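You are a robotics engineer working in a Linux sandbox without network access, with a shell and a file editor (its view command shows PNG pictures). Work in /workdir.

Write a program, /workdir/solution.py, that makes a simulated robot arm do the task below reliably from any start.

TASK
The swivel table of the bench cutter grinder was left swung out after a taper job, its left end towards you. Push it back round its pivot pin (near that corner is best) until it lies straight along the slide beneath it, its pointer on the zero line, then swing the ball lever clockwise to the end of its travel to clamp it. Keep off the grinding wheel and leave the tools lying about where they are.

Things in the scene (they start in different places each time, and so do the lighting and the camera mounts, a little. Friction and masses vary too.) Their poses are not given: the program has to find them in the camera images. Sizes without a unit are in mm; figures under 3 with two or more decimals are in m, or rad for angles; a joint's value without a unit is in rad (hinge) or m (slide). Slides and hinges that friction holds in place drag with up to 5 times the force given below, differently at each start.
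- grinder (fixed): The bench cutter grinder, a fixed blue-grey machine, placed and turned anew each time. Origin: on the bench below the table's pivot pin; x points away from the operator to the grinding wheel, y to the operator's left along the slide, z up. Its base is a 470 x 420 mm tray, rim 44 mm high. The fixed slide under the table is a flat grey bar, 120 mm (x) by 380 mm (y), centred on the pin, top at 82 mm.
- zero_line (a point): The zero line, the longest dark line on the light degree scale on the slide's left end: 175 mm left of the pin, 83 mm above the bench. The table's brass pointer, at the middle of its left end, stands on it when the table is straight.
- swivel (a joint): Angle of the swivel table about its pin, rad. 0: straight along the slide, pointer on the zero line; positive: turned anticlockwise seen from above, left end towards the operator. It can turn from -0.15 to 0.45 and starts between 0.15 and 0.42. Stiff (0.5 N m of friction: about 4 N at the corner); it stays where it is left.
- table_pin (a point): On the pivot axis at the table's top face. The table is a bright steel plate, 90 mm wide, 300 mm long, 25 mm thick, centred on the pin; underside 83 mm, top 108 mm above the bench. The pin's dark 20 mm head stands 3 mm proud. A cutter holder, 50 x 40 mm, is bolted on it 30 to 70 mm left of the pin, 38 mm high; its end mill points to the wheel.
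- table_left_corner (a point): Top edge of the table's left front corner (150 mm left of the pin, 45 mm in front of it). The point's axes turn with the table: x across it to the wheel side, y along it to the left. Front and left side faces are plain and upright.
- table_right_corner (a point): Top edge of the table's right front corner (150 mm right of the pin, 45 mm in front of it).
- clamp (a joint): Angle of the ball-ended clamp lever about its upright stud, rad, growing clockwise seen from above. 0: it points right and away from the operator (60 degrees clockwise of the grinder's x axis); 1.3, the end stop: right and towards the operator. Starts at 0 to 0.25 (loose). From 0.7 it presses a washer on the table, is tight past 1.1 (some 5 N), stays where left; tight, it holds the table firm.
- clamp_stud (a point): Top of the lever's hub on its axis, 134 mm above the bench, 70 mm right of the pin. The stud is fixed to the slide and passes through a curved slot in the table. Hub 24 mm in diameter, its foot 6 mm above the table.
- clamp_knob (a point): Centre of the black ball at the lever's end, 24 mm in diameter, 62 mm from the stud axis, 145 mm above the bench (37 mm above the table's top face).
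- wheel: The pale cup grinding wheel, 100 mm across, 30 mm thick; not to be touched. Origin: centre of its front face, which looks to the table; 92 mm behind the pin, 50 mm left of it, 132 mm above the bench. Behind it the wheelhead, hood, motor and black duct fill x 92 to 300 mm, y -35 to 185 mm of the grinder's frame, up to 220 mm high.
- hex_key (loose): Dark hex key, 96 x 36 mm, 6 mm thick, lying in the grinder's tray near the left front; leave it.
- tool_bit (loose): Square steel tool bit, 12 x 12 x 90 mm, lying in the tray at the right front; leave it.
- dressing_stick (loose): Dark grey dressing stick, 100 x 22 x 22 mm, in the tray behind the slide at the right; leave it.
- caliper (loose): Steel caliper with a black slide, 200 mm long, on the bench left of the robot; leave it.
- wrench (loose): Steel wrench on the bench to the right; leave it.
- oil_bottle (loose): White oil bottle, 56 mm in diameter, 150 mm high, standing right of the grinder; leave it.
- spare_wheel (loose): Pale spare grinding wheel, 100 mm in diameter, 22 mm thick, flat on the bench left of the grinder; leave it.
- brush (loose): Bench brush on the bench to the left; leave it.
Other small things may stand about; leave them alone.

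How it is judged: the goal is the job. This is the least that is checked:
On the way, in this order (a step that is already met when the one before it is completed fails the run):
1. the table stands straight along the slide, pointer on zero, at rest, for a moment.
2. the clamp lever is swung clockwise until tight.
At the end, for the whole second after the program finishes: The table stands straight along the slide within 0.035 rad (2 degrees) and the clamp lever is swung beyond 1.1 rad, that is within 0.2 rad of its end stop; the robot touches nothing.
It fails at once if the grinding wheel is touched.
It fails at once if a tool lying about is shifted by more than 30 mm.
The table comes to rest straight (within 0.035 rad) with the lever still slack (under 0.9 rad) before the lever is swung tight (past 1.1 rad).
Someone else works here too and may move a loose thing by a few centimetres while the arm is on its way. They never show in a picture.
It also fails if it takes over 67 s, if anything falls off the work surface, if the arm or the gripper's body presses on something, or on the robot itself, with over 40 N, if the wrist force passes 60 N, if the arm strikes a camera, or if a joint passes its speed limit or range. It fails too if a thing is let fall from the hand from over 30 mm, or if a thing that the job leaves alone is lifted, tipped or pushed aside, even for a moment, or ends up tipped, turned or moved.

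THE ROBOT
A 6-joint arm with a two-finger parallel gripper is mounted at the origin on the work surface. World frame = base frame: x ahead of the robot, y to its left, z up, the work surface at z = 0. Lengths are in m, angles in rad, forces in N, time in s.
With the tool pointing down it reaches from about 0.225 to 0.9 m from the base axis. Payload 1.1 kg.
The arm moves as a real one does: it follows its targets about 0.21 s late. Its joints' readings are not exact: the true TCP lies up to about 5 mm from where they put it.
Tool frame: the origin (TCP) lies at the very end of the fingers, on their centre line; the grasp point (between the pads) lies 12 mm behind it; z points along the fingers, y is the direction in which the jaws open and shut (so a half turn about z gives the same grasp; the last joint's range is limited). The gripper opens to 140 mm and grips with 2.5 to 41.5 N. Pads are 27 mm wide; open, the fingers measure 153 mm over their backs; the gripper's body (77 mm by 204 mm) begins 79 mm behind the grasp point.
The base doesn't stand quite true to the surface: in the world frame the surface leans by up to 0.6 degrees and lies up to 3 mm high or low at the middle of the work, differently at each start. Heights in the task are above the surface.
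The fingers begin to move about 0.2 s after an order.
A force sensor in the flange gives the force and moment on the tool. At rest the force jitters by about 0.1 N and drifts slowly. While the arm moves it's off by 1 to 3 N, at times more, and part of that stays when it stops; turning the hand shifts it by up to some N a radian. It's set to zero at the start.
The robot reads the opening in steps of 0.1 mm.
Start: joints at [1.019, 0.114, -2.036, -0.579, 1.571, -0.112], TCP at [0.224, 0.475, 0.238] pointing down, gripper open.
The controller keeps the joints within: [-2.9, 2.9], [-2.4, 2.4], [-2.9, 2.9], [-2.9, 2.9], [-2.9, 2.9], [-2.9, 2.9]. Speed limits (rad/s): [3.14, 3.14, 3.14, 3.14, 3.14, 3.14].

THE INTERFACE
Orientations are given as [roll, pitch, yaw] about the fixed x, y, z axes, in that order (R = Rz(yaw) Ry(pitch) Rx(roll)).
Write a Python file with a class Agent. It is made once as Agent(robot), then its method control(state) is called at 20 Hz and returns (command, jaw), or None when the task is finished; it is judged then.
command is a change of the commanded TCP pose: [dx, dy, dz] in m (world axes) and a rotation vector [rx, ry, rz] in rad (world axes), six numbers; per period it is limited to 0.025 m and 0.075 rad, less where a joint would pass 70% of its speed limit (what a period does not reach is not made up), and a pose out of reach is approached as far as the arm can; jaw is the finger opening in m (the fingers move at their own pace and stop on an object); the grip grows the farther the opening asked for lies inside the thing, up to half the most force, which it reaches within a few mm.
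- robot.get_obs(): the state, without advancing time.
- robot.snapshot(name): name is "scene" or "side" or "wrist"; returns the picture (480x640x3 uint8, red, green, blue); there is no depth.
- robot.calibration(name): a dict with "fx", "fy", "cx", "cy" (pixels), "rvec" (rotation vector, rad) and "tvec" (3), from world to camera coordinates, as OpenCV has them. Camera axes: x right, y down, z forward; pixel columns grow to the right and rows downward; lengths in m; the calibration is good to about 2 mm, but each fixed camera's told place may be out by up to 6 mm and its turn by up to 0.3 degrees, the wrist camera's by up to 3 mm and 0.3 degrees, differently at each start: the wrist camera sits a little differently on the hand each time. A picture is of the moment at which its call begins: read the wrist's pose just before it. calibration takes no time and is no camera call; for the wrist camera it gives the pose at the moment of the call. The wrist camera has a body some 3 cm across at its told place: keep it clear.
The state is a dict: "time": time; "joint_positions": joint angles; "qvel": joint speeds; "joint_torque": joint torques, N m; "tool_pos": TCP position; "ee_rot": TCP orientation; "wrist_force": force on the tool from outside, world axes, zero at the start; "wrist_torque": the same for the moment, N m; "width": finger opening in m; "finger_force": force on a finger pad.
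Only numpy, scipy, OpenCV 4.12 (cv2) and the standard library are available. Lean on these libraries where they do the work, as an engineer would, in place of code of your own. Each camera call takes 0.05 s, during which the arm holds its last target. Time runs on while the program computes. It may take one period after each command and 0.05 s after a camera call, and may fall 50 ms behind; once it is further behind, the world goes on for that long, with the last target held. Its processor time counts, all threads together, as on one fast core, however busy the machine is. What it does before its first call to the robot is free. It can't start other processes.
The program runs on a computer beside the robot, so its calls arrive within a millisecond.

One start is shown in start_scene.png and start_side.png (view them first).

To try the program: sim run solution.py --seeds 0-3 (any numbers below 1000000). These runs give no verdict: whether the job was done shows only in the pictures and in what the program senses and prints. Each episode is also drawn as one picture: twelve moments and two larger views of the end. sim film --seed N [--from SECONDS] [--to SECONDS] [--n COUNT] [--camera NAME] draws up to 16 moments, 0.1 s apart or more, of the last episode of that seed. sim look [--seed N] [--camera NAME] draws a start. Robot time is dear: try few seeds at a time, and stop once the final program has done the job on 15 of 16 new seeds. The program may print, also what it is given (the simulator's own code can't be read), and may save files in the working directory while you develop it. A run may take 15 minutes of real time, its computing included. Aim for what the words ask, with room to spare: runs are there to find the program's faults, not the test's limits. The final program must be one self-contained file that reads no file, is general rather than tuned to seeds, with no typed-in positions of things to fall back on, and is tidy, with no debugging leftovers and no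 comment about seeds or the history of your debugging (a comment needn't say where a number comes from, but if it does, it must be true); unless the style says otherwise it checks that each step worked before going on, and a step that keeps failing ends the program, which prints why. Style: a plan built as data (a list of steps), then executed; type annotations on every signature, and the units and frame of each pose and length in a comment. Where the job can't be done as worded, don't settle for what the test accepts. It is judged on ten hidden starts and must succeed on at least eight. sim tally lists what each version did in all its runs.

View /workdir/start_scene.png

View /workdir/start_side.png

```bash
cd /workdir; ls -la; sim --help; sim run --help; sim look --help; sim film --help; nproc; python3 -V
```

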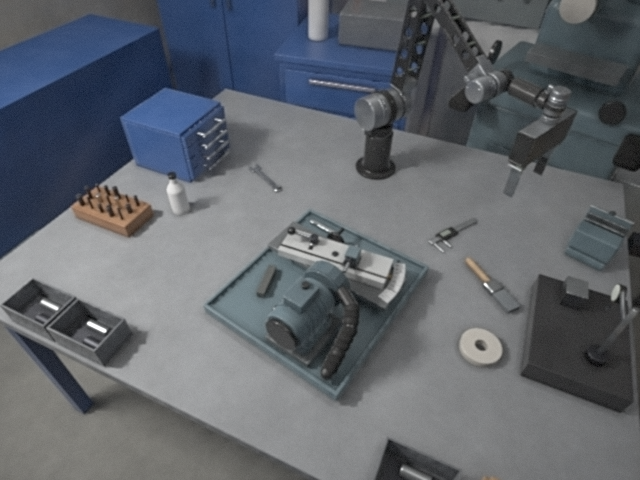

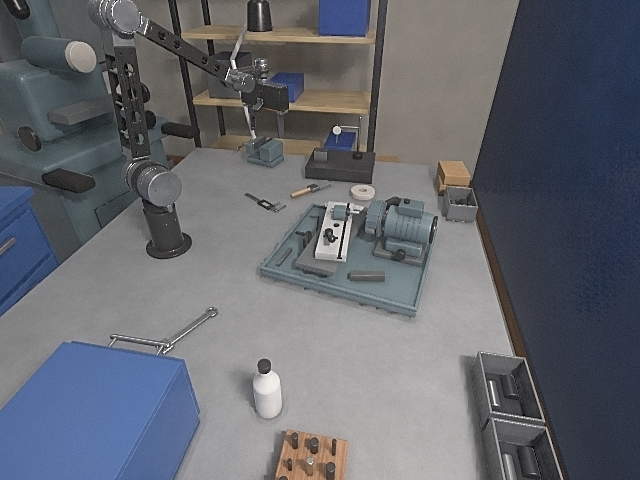

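```text
total 872
drwxr-xr-x  3 agent agent   4096 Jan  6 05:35 .
drwxr-xr-x 23 root  root    4096 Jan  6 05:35 ..
drwxr-xr-x  2 agent agent   4096 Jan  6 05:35 pics
-rw-r--r--  1 agent agent 420613 Jan  1  1970 start_scene.png
-rw-r--r--  1 agent agent 454852 Jan  1  1970 start_side.png
usage: sim [-h] {run,look,film,tally} ...

positional arguments:
  {run,look,film,tally}

options:
  -h, --help            show this help message and exit
usage: sim run [-h] [--seeds SEEDS] [--film] program

positional arguments:
  program

options:
  -h, --help     show this help message and exit
  --seeds SEEDS
  --film
usage: sim look [-h] [--seed SEED] [--camera CAMERA]

options:
  -h, --help       show this help message and exit
  --seed SEED
  --camera CAMERA
usage: sim film [-h] [--seed SEED] [--from START] [--to STOP] [--n N]
                [--camera CAMERA]

options:
  -h, --help       show this help message and exit
  --seed SEED
  --from START
  --to STOP
  --n N
  --camera CAMERA
4
Python 3.13.15
```

```bash
cd /workdir; ls pics; sim tally; cat > probe.py <<'E'
import numpy as np, cv2, pickle, os
class Agent:
    def __init__(s, robot):
        s.r=robot
    def control(s, st):
        d={n:(s.r.calibration(n), s.r.snapshot(n)) for n in ("scene","side","wrist")}
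        d['st']=st
        print(st); print({n:d[n][0] for n in ("scene","side","wrist")})
        os.makedirs('d0',exist_ok=True)
        pickle.dump(d,open('d0/%d.pkl'%int(abs(d['scene'][0]['tvec'][0])*1e6),'wb'))
        return None
E
time sim run probe.py --seeds 0-5; ls d0 pics; sim look --seed 1 --camera wrist
```

```text
no runs yet
seed 0: ran (1.45 s)
  peaks (forces smoothed over 0.04 s; joint_speed as a share of its limit): {'wrist_N': 0.01, 'joint_speed': 0.0}
  printed:
    {'time': 0.0, 'joint_positions': array([ 1.01899364,  0.11447336, -2.03696784, -0.57775802,  1.57080439,
           -0.11202013]), 'qvel': array([ 0.0007911 , -0.00051351, -0.00166408, -0.00015403, -0.00135921,
           -0.00027444]), 'joint_torque': array([  0.01300397, -12.70491382,  10.2444846 ,  -2.19432051,
            -0.0150285 ,   0.01914978]), 'tool_pos': array([0.22310815, 0.47437143, 0.23738013]), 'ee_rot': array([-3.14126193e+00,  2.86786791e-03,  1.13101424e+00]), 'wrist_force': array([0., 0., 0.]), 'wrist_torque': array([-8.21015035e-05, -1.15519438e-03,  6.98789097e-04]), 'finger_force': 0.0, 'width': 0.13968}
    {'scene': {'fx': 441.87879022968684, 'fy': 441.87879022968684, 'cx': 319.0068966674562, 'cy': 231.29680307650483, 'rvec': array([ 1.39246685,  2.1771712 , -0.86470651]), 'tvec': array([ 0.21709104, -0.2572553 ,  1.63032019])}, 'side': {'fx': 381.58292030511996, 'fy': 381.58292030511996, 'cx': 313.51402964202083, 'cy': 239.64530058691557, 'rvec': array([ 2.17286829,  0.22276305, -0.10356646]), 'tvec': array([-0.51040792,  0.01471346,  1.30204012])}, 'wrist': {'fx': 487.55067999176293, 'fy': 487.55067999176293, 'cx': 318.98796126847714, 'cy': 246.52438539620996, 'rvec': array([-2.81550458,  0.62921788,  0.08455082]), 'tvec': array([-0.01816369,  0.47154267,  0.54970578])}}
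seed 1: ran (1.45 s)
  peaks (forces smoothed over 0.04 s; joint_speed as a share of its limit): {'wrist_N': 0.04, 'joint_speed': 0.0}
  printed:
    {'time': 0.0, 'joint_positions': array([ 1.01900783,  0.11382175, -2.03698829, -0.57776318,  1.57080977,
           -0.11199515]), 'qvel': array([ 3.38944776e-06,  4.61089512e-04, -1.89580264e-03, -4.00160778e-04,
            1.67295940e-03,  1.52628170e-03]), 'joint_torque': array([ -0.05771417, -14.53118406,  10.33012346,  -2.19582157,
             0.034479  ,   0.04450841]), 'tool_pos': array([0.22309896, 0.474373  , 0.23771073]), 'ee_rot': array([-3.14132777e+00,  2.23493107e-03,  1.13100325e+00]), 'wrist_force': array([0., 0., 0.]), 'wrist_torque': array([0.01338936, 0.00892573, 0.00504526]), 'finger_force': 0.0, 'width': 0.13968}
    {'scene': {'fx': 441.87879022968684, 'fy': 441.87879022968684, 'cx': 319.0068966674562, 'cy': 231.29680307650483, 'rvec': array([ 1.41657599,  2.13359887, -0.87516408]), 'tvec': array([ 0.19534788, -0.26691471,  1.60700684])}, 'side': {'fx': 381.58292030511996, 'fy': 381.58292030511996, 'cx': 313.51402964202083, 'cy': 239.64530058691557, 'rvec': array([ 2.19600525,  0.17915423, -0.13450545]), 'tvec': array([-0.51008079,  0.03759971,  1.30066587])}, 'wrist': {'fx': 487.55067999176293, 'fy': 487.55067999176293, 'cx': 318.98796126847714, 'cy': 246.52438539620996, 'rvec': array([-2.81612003,  0.62936184,  0.08425854]), 'tvec': array([-0.01817652,  0.47169458,  0.54974726])}}
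seed 2: ran (1.45 s)
  peaks (forces smoothed over 0.04 s; joint_speed as a share of its limit): {'wrist_N': 0.02, 'joint_speed': 0.0}
  printed:
    {'time': 0.0, 'joint_positions': array([ 1.01901452,  0.1138217 , -2.03697381, -0.5777582 ,  1.57079613,
           -0.11198815]), 'qvel': array([-4.27389141e-04, -8.75883701e-04,  9.91232435e-04, -5.64842623e-05,
            5.05229872e-04, -1.12432225e-03]), 'joint_torque': array([ 3.27451547e-02, -1.47621106e+01,  1.02328057e+01, -2.19414684e+00,
           -9.84318768e-03, -3.45083767e-02]), 'tool_pos': array([0.22310124, 0.47437728, 0.23771682]), 'ee_rot': array([-3.14134240e+00,  2.22696463e-03,  1.13100294e+00]), 'wrist_force': array([0., 0., 0.]), 'wrist_torque': array([-0.00020554,  0.00194518,  0.00146685]), 'finger_force': 0.0, 'width': 0.13968}
    {'scene': {'fx': 441.87879022968684, 'fy': 441.87879022968684, 'cx': 319.0068966674562, 'cy': 231.29680307650483, 'rvec': array([ 1.40981002,  2.17175065, -0.89105077]), 'tvec': array([ 0.2370371 , -0.27263285,  1.63056951])}, 'side': {'fx': 381.58292030511996, 'fy': 381.58292030511996, 'cx': 313.51402964202083, 'cy': 239.64530058691557, 'rvec': array([ 2.21342084,  0.2221478 , -0.08885281]), 'tvec': array([-0.52092857, -0.00249841,  1.30202798])}, 'wrist': {'fx': 487.55067999176293, 'fy': 487.55067999176293, 'cx': 318.98796126847714, 'cy': 246.52438539620996, 'rvec': array([-2.81612878,  0.62937302,  0.08424935]), 'tvec': array([-0.01817955,  0.47170055,  0.54974863])}}
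seed 3: ran (1.45 s)
  peaks (forces smoothed over 0.04 s; joint_speed as a share of its limit): {'wrist_N': 0.02, 'joint_speed': 0.0}
  printed:
    {'time': 0.0, 'joint_positions': array([ 1.01899842,  0.11448279, -2.03698227, -0.57775973,  1.57081273,
           -0.11200044]), 'qvel': array([-7.23978829e-04,  7.94260892e-04,  4.58092028e-05,  4.17800072e-04,
           -6.94859626e-04, -6.33467909e-04]), 'joint_torque': array([ 1.12214718e-01, -1.29277022e+01,  1.02134148e+01, -2.13837744e+00,
            2.12034881e-02, -6.75552844e-03]), 'tool_pos': array([0.22310105, 0.47436836, 0.23736869]), 'ee_rot': array([-3.14125122e+00,  2.88894177e-03,  1.13099932e+00]), 'wrist_force': array([0., 0., 0.]), 'wrist_torque': array([-0.0105407 ,  0.00165096,  0.00803544]), 'finger_force': 0.0, 'width': 0.13968}
    {'scene': {'fx': 441.87879022968684, 'fy': 441.87879022968684, 'cx': 319.0068966674562, 'cy': 231.29680307650483, 'rvec': array([ 1.41741774,  2.17427967, -0.87709332]), 'tvec': array([ 0.23463573, -0.2771823 ,  1.62343555])}, 'side': {'fx': 381.58292030511996, 'fy': 381.58292030511996, 'cx': 313.51402964202083, 'cy': 239.64530058691557, 'rvec': array([ 2.18658604,  0.22580926, -0.09096569]), 'tvec': array([-0.49759198,  0.01140657,  1.27333237])}, 'wrist': {'fx': 487.55067999176293, 'fy': 487.55067999176293, 'cx': 318.98796126847714, 'cy': 246.52438539620996, 'rvec': array([-2.81549878,  0.62923021,  0.0845432 ]), 'tvec': array([-0.01816646,  0.47154337,  0.54970567])}}
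seed 4: ran (1.45 s)
  peaks (forces smoothed over 0.04 s; joint_speed as a share of its limit): {'wrist_N': 0.01, 'joint_speed': 0.0}
  printed:
    {'time': 0.0, 'joint_positions': array([ 1.01900792,  0.11447548, -2.03698498, -0.57774993,  1.57080966,
           -0.11200064]), 'qvel': array([ 1.55493413e-05,  3.44558999e-04, -4.33161464e-04,  1.30594329e-04,
           -1.97477523e-04,  2.58133193e-04]), 'joint_torque': array([ -0.03948909, -12.7013518 ,  10.28930968,  -2.18376804,
            -0.05449835,  -0.02629339]), 'tool_pos': array([0.22309536, 0.47436719, 0.23736972]), 'ee_rot': array([-3.14125369e+00,  2.89445218e-03,  1.13100903e+00]), 'wrist_force': array([0., 0., 0.]), 'wrist_torque': array([ 0.00186984, -0.00349722,  0.01636527]), 'finger_force': 0.0, 'width': 0.13968}
    {'scene': {'fx': 441.87879022968684, 'fy': 441.87879022968684, 'cx': 319.0068966674562, 'cy': 231.29680307650483, 'rvec': array([ 1.4112877 ,  2.13479524, -0.90454669]), 'tvec': array([ 0.19171809, -0.24260537,  1.64570917])}, 'side': {'fx': 381.58292030511996, 'fy': 381.58292030511996, 'cx': 313.51402964202083, 'cy': 239.64530058691557, 'rvec': array([ 2.18276543,  0.25998346, -0.13948506]), 'tvec': array([-0.47505233,  0.01439768,  1.35139901])}, 'wrist': {'fx': 487.55067999176293, 'fy': 487.55067999176293, 'cx': 318.98796126847714, 'cy': 246.52438539620996, 'rvec': array([-2.81550233,  0.62921308,  0.0845531 ]), 'tvec': array([-0.01815733,  0.47153848,  0.54970498])}}
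seed 5: ran (1.45 s)
  peaks (forces smoothed over 0.04 s; joint_speed as a share of its limit): {'wrist_N': 0.02, 'joint_speed': 0.0}
  printed:
    {'time': 0.0, 'joint_positions': array([ 1.01900818,  0.11381182, -2.03697854, -0.57777206,  1.57081203,
           -0.11201262]), 'qvel': array([ 0.00036681,  0.00134137, -0.00072875, -0.00107633,  0.00039905,
           -0.00013167]), 'joint_torque': array([-5.31500951e-04, -1.48937628e+01,  1.01711700e+01, -2.15246464e+00,
           -6.78302308e-02,  2.22546878e-02]), 'tool_pos': array([0.22310173, 0.47437885, 0.23772186]), 'ee_rot': array([-3.14132868e+00,  2.20629501e-03,  1.13102107e+00]), 'wrist_force': array([0., 0., 0.]), 'wrist_torque': array([-0.01574979, -0.00553937, -0.00134368]), 'finger_force': 0.0, 'width': 0.13968}
    {'scene': {'fx': 441.87879022968684, 'fy': 441.87879022968684, 'cx': 319.0068966674562, 'cy': 231.29680307650483, 'rvec': array([ 1.36686136,  2.18522602, -0.86542948]), 'tvec': array([ 0.24327546, -0.25549899,  1.61871371])}, 'side': {'fx': 381.58292030511996, 'fy': 381.58292030511996, 'cx': 313.51402964202083, 'cy': 239.64530058691557, 'rvec': array([ 2.17556747,  0.18071881, -0.11997062]), 'tvec': array([-0.49887229,  0.05330863,  1.29814306])}, 'wrist': {'fx': 487.55067999176293, 'fy': 487.55067999176293, 'cx': 318.98796126847714, 'cy': 246.52438539620996, 'rvec': array([-2.81612896,  0.62937002,  0.08425264]), 'tvec': array([-0.01818078,  0.47170001,  0.54974924])}}
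6 run
d0:
191718.pkl
195347.pkl
217091.pkl
234635.pkl
237037.pkl
243275.pkl

pics:
picture: /workdir/pics/look_1.png

real	0m10.143s
user	0m0.033s
sys	0m0.013s
```

```bash
cd /workdir; cat > v.py <<'E'
import numpy as np, cv2, pickle, glob
from scipy.spatial.transform import Rotation as R
def ortho(c,im,z,x0,x1,y0,y1,res):
    xs=np.arange(x1,x0,-res); ys=np.arange(y1,y0,-res)
    X,Y=np.meshgrid(xs,ys,indexing='ij'); P=np.stack([X,Y,np.full_like(X,z)],-1)
    p=P@R.from_rotvec(c['rvec']).as_matrix().T+c['tvec']
    return cv2.remap(im,(p[...,0]/p[...,2]*c['fx']+c['cx']).astype('f4'),(p[...,1]/p[...,2]*c['fy']+c['cy']).astype('f4'),cv2.INTER_CUBIC)
if __name__=='__main__':
  rows=[]
  for f in sorted(glob.glob('d0/*')):
    d=pickle.load(open(f,'rb'))
    rows.append(np.vstack([ortho(*d[n],0.108,0.25,0.95,-0.35,0.35,0.0018) for n in('scene','side')]))
  cv2.imwrite('o.png',np.vstack([np.hstack(rows[:3]),np.hstack(rows[3:])])[...,::-1])
  st=d['st'];Rt=R.from_euler('xyz',st['ee_rot']).as_matrix()
  for n in('scene','side','wrist'):
    c=d[n][0];Rc=R.from_rotvec(c['rvec']).as_matrix();C=-Rc.T@c['tvec'];print(n,C)
  print(Rt.T@(C-st['tool_pos']),Rt.T@Rc.T)
E
python3 v.py
```

View /workdir/o.png

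View /workdir/pics/look_1.png

```text
scene [1.29724734 0.32079072 0.97925451]
side [ 0.68601305 -0.92807257  0.77779057]
wrist [0.27138288 0.53288594 0.40919381]
[ 0.07311652  0.01873318 -0.17163864] [[-1.13121467e-04 -9.66615345e-01 -2.56231850e-01]
 [ 9.99999661e-01  9.95180361e-05 -8.16905037e-04]
 [ 8.15132635e-04 -2.56231856e-01  9.66615007e-01]]
```

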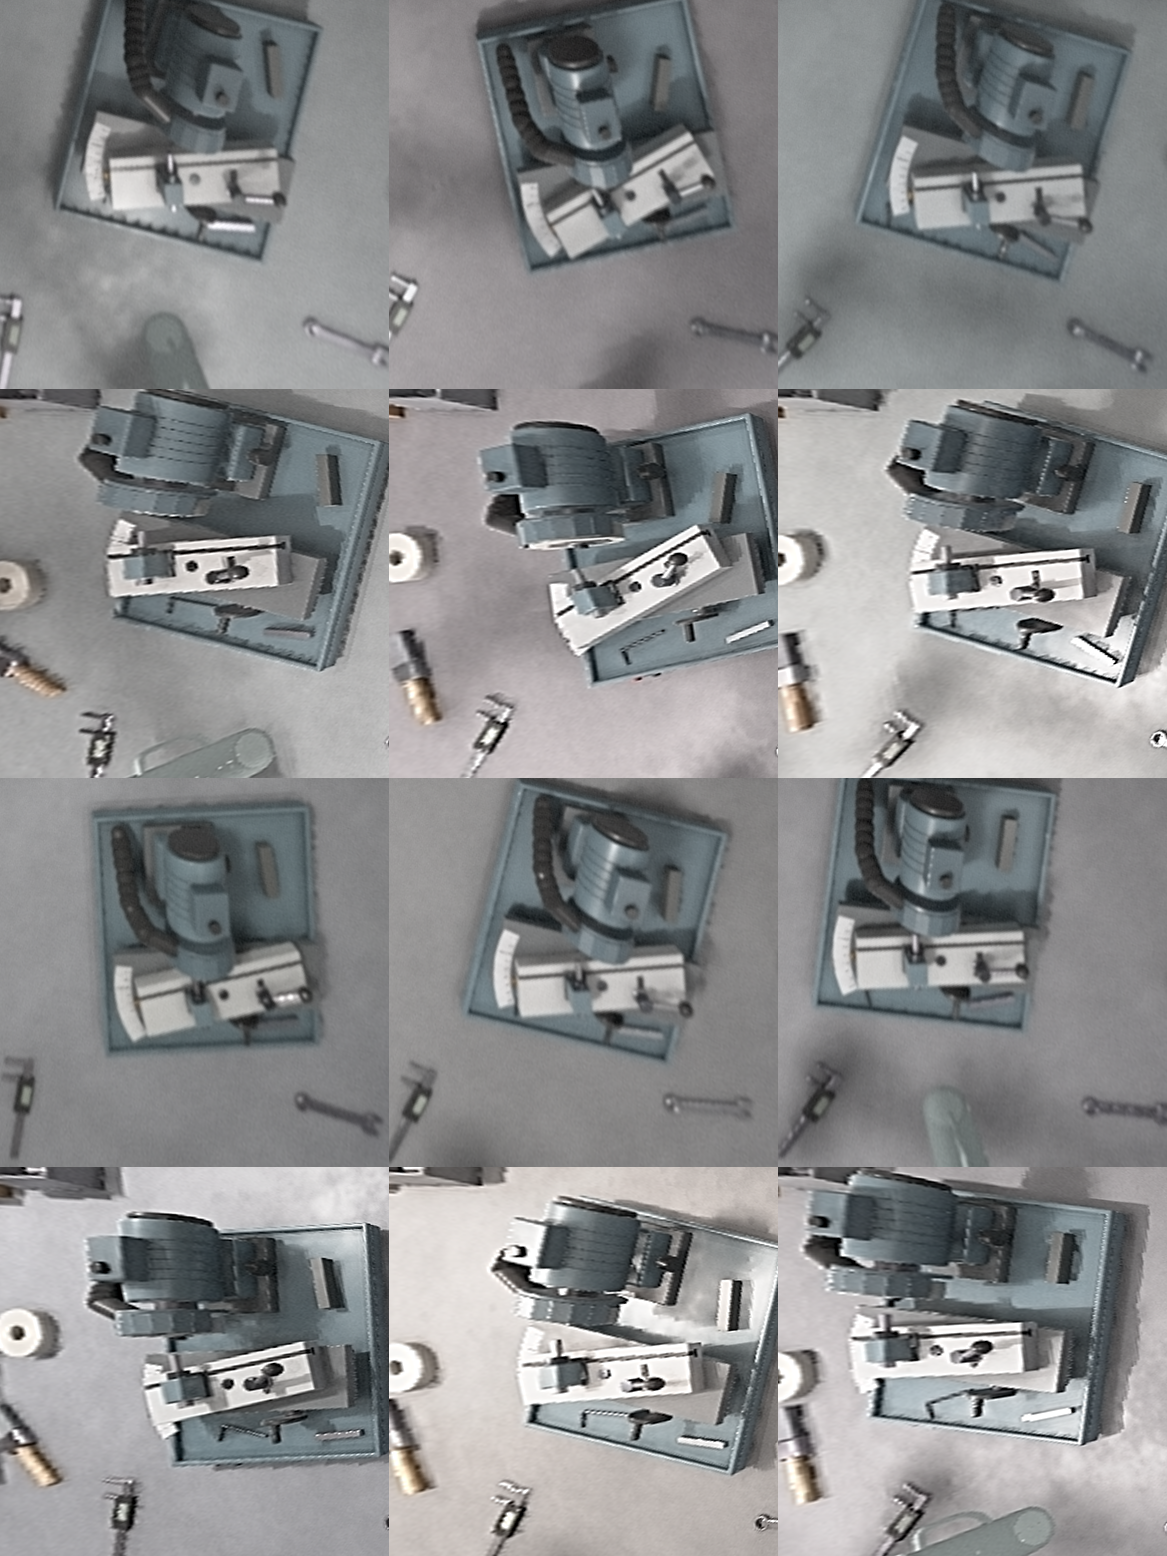

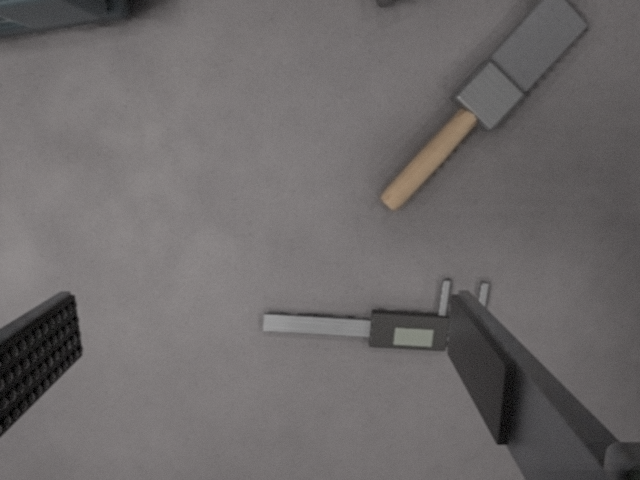

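```bash
cd /workdir; cat > probe.py <<'E'
import numpy as np, cv2, pickle, os
from scipy.spatial.transform import Rotation as R
class Agent:
    def __init__(s, robot):
        s.r=robot; s.g=s.run()
    def move(s,p,yaw,T,jaw):
        n=int(T*20); Rg=R.from_euler('xyz',[np.pi,0,yaw]); d=np.r_[np.array(p)-s.p,(Rg*s.R.inv()).as_rotvec()]
        u=np.linspace(0,1,n+1);u=np.diff(u*u*(3-2*u))
        for k in u: yield d*k,jaw
        s.p=np.array(p);s.R=Rg
        for k in range(14): yield np.zeros(6),jaw
        print(s.st['tool_pos']-s.p,s.st['wrist_force'])
    def run(s):
        d={n:(s.r.calibration(n), s.r.snapshot(n)) for n in ("scene","side")}
        s.p=s.st['tool_pos'];s.R=R.from_euler('xyz',s.st['ee_rot'])
        yield from s.move([.54,0,.31],0,3,0)
        d['w0']=(s.r.calibration('wrist'), s.r.snapshot('wrist'))
        d['s1']=(s.r.calibration('side'), s.r.snapshot('side'))
        yield from s.move([.52,.12,.25],0,1.5,0)
        d['w1']=(s.r.calibration('wrist'), s.r.snapshot('wrist'))
        os.makedirs('d1',exist_ok=True)
        pickle.dump(d,open('d1/%d.pkl'%int(abs(d['scene'][0]['tvec'][0])*1e6),'wb'))
    def control(s, st):
        s.st=st
        return next(s.g,None)
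E
sim run probe.py --seeds 0-2; python3 -c "
import pickle,glob,cv2,numpy as np
D=[pickle.load(open(f,'rb')) for f in sorted(glob.glob('d1/*'))]
cv2.imwrite('o.png',np.vstack([np.hstack([d['w0'][1],d['w1'][1]]) for d in D])[...,::-1])"
```

View /workdir/o.png

```text
seed 0: ran (7.45 s)
  peaks (forces smoothed over 0.04 s; joint_speed as a share of its limit): {'wrist_N': 0.33, 'joint_speed': 0.2}
  printed:
    [0.00033892 0.00074886 0.00110148] [ 6.09404949 -5.96142952 -0.33757154]
    [0.00043973 0.00054262 0.00113878] [ 6.88644759 -6.32464362 -0.12916211]
seed 1: ran (7.45 s)
  peaks (forces smoothed over 0.04 s; joint_speed as a share of its limit): {'wrist_N': 0.36, 'joint_speed': 0.2}
  printed:
    [0.00035557 0.00077556 0.00076615] [-6.18991637  0.54787257 -0.44169607]
    [0.00044871 0.00054426 0.00080625] [-6.68154957 -0.50677973  0.46884312]
seed 2: ran (7.45 s)
  peaks (forces smoothed over 0.04 s; joint_speed as a share of its limit): {'wrist_N': 0.33, 'joint_speed': 0.2}
  printed:
    [0.00035727 0.00077069 0.00076459] [-1.65062385 -1.41426406  0.52594868]
    [0.000451   0.00053097 0.00081185] [-1.95137466 -1.54199332  0.48223864]
seed 0 drawn, picture: /workdir/pics/film_9_0.png
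seed 1 drawn, picture: /workdir/pics/film_9_1.png
seed 2 drawn, picture: /workdir/pics/film_9_2.png
3 run
```

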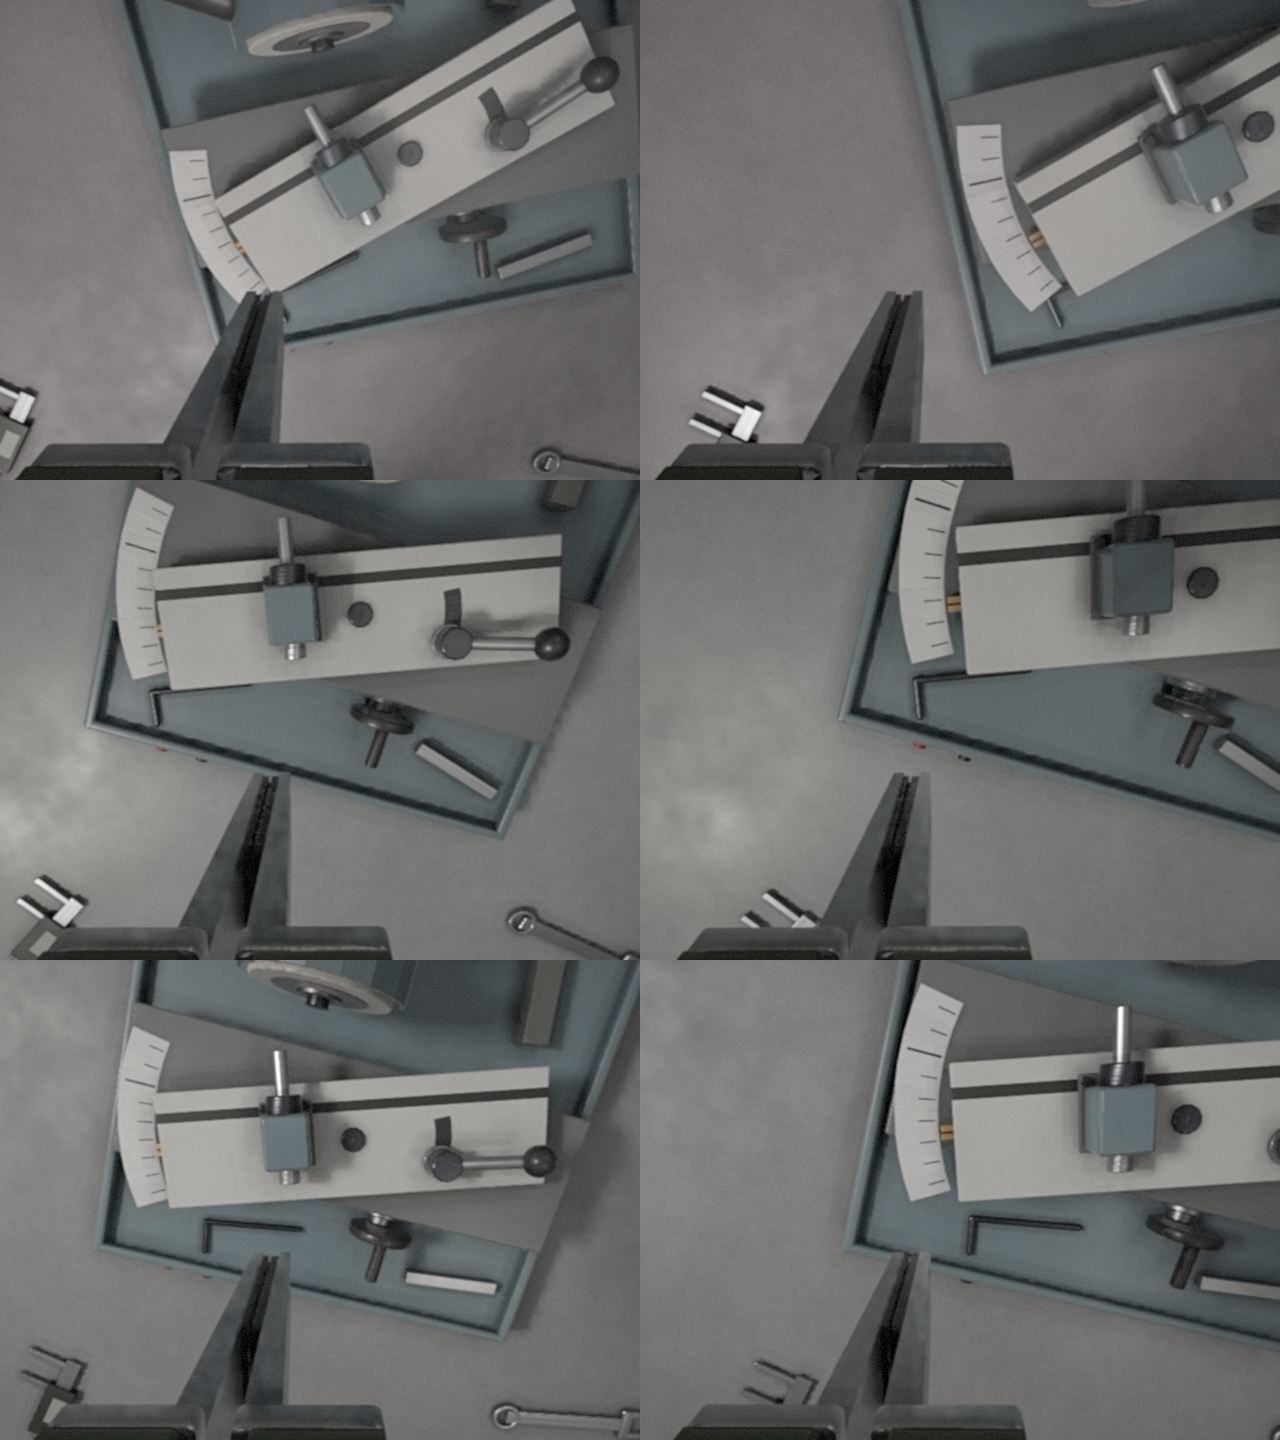

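```bash
cd /workdir; cat > m.py <<'E'
import numpy as np, cv2, pickle, glob
from scipy.spatial.transform import Rotation as R
def back(c,uv,z):
    Rc=R.from_rotvec(c['rvec']).as_matrix();C=-Rc.T@c['tvec'];d=Rc.T@[(uv[0]-c['cx'])/c['fx'],(uv[1]-c['cy'])/c['fy'],1]
    return C+d*(z-C[2])/d[2]
def samp(c,im,P):
    p=P@R.from_rotvec(c['rvec']).as_matrix().T+c['tvec']
    return cv2.remap(im,(p[...,0]/p[...,2]*c['fx']+c['cx']).astype('f4'),(p[...,1]/p[...,2]*c['fy']+c['cy']).astype('f4'),cv2.INTER_CUBIC)
d=pickle.load(open(sorted(glob.glob('d1/*'))[2],'rb'));c,im=d['w0']
K=np.array([back(c,(u,v-960),.108) for u,v in[(156,1094),(549,1067),(544,1183),(169,1208)]])
print(K,np.linalg.norm(K-np.roll(K,1,0),axis=1)); o=K.mean(0);ey=(K[0]+K[3]-K[1]-K[2]);ey/=np.linalg.norm(ey);ex=np.array([ey[1],-ey[0],0]);print(o,back(c,(353,180),.111),ex)
X,Y=np.meshgrid(np.arange(.1,-.1,-1/3000),np.arange(.2,-.2,-1/3000),indexing='ij')
a=samp(c,im,o+X[...,None]*ex+Y[...,None]*ey)
r,t=np.meshgrid(np.arange(.21,.14,-1/4000),np.arange(-.8,.4,.001),indexing='ij')
P=o+[0,0,-.025]+(-r*np.sin(t))[...,None]*ex+(r*np.cos(t))[...,None]*ey
cv2.imwrite('o.png',np.vstack([a[:,:1200],samp(c,im,P)[:,:1200],samp(*d['w1'],P)[:,:1200]])[...,::-1])
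E
python3 m.py
```

View /workdir/o.png

```text
[[ 0.6017944   0.10440706  0.108     ]
 [ 0.62127519 -0.18755848  0.108     ]
 [ 0.53380292 -0.19413432  0.108     ]
 [ 0.51343375  0.10156622  0.108     ]] [0.0884063  0.29261473 0.08771909 0.29640127]
[ 0.56757657 -0.04392988  0.108     ] [ 0.56779613 -0.04355762  0.111     ] [0.99770876 0.06765517 0.        ]
```

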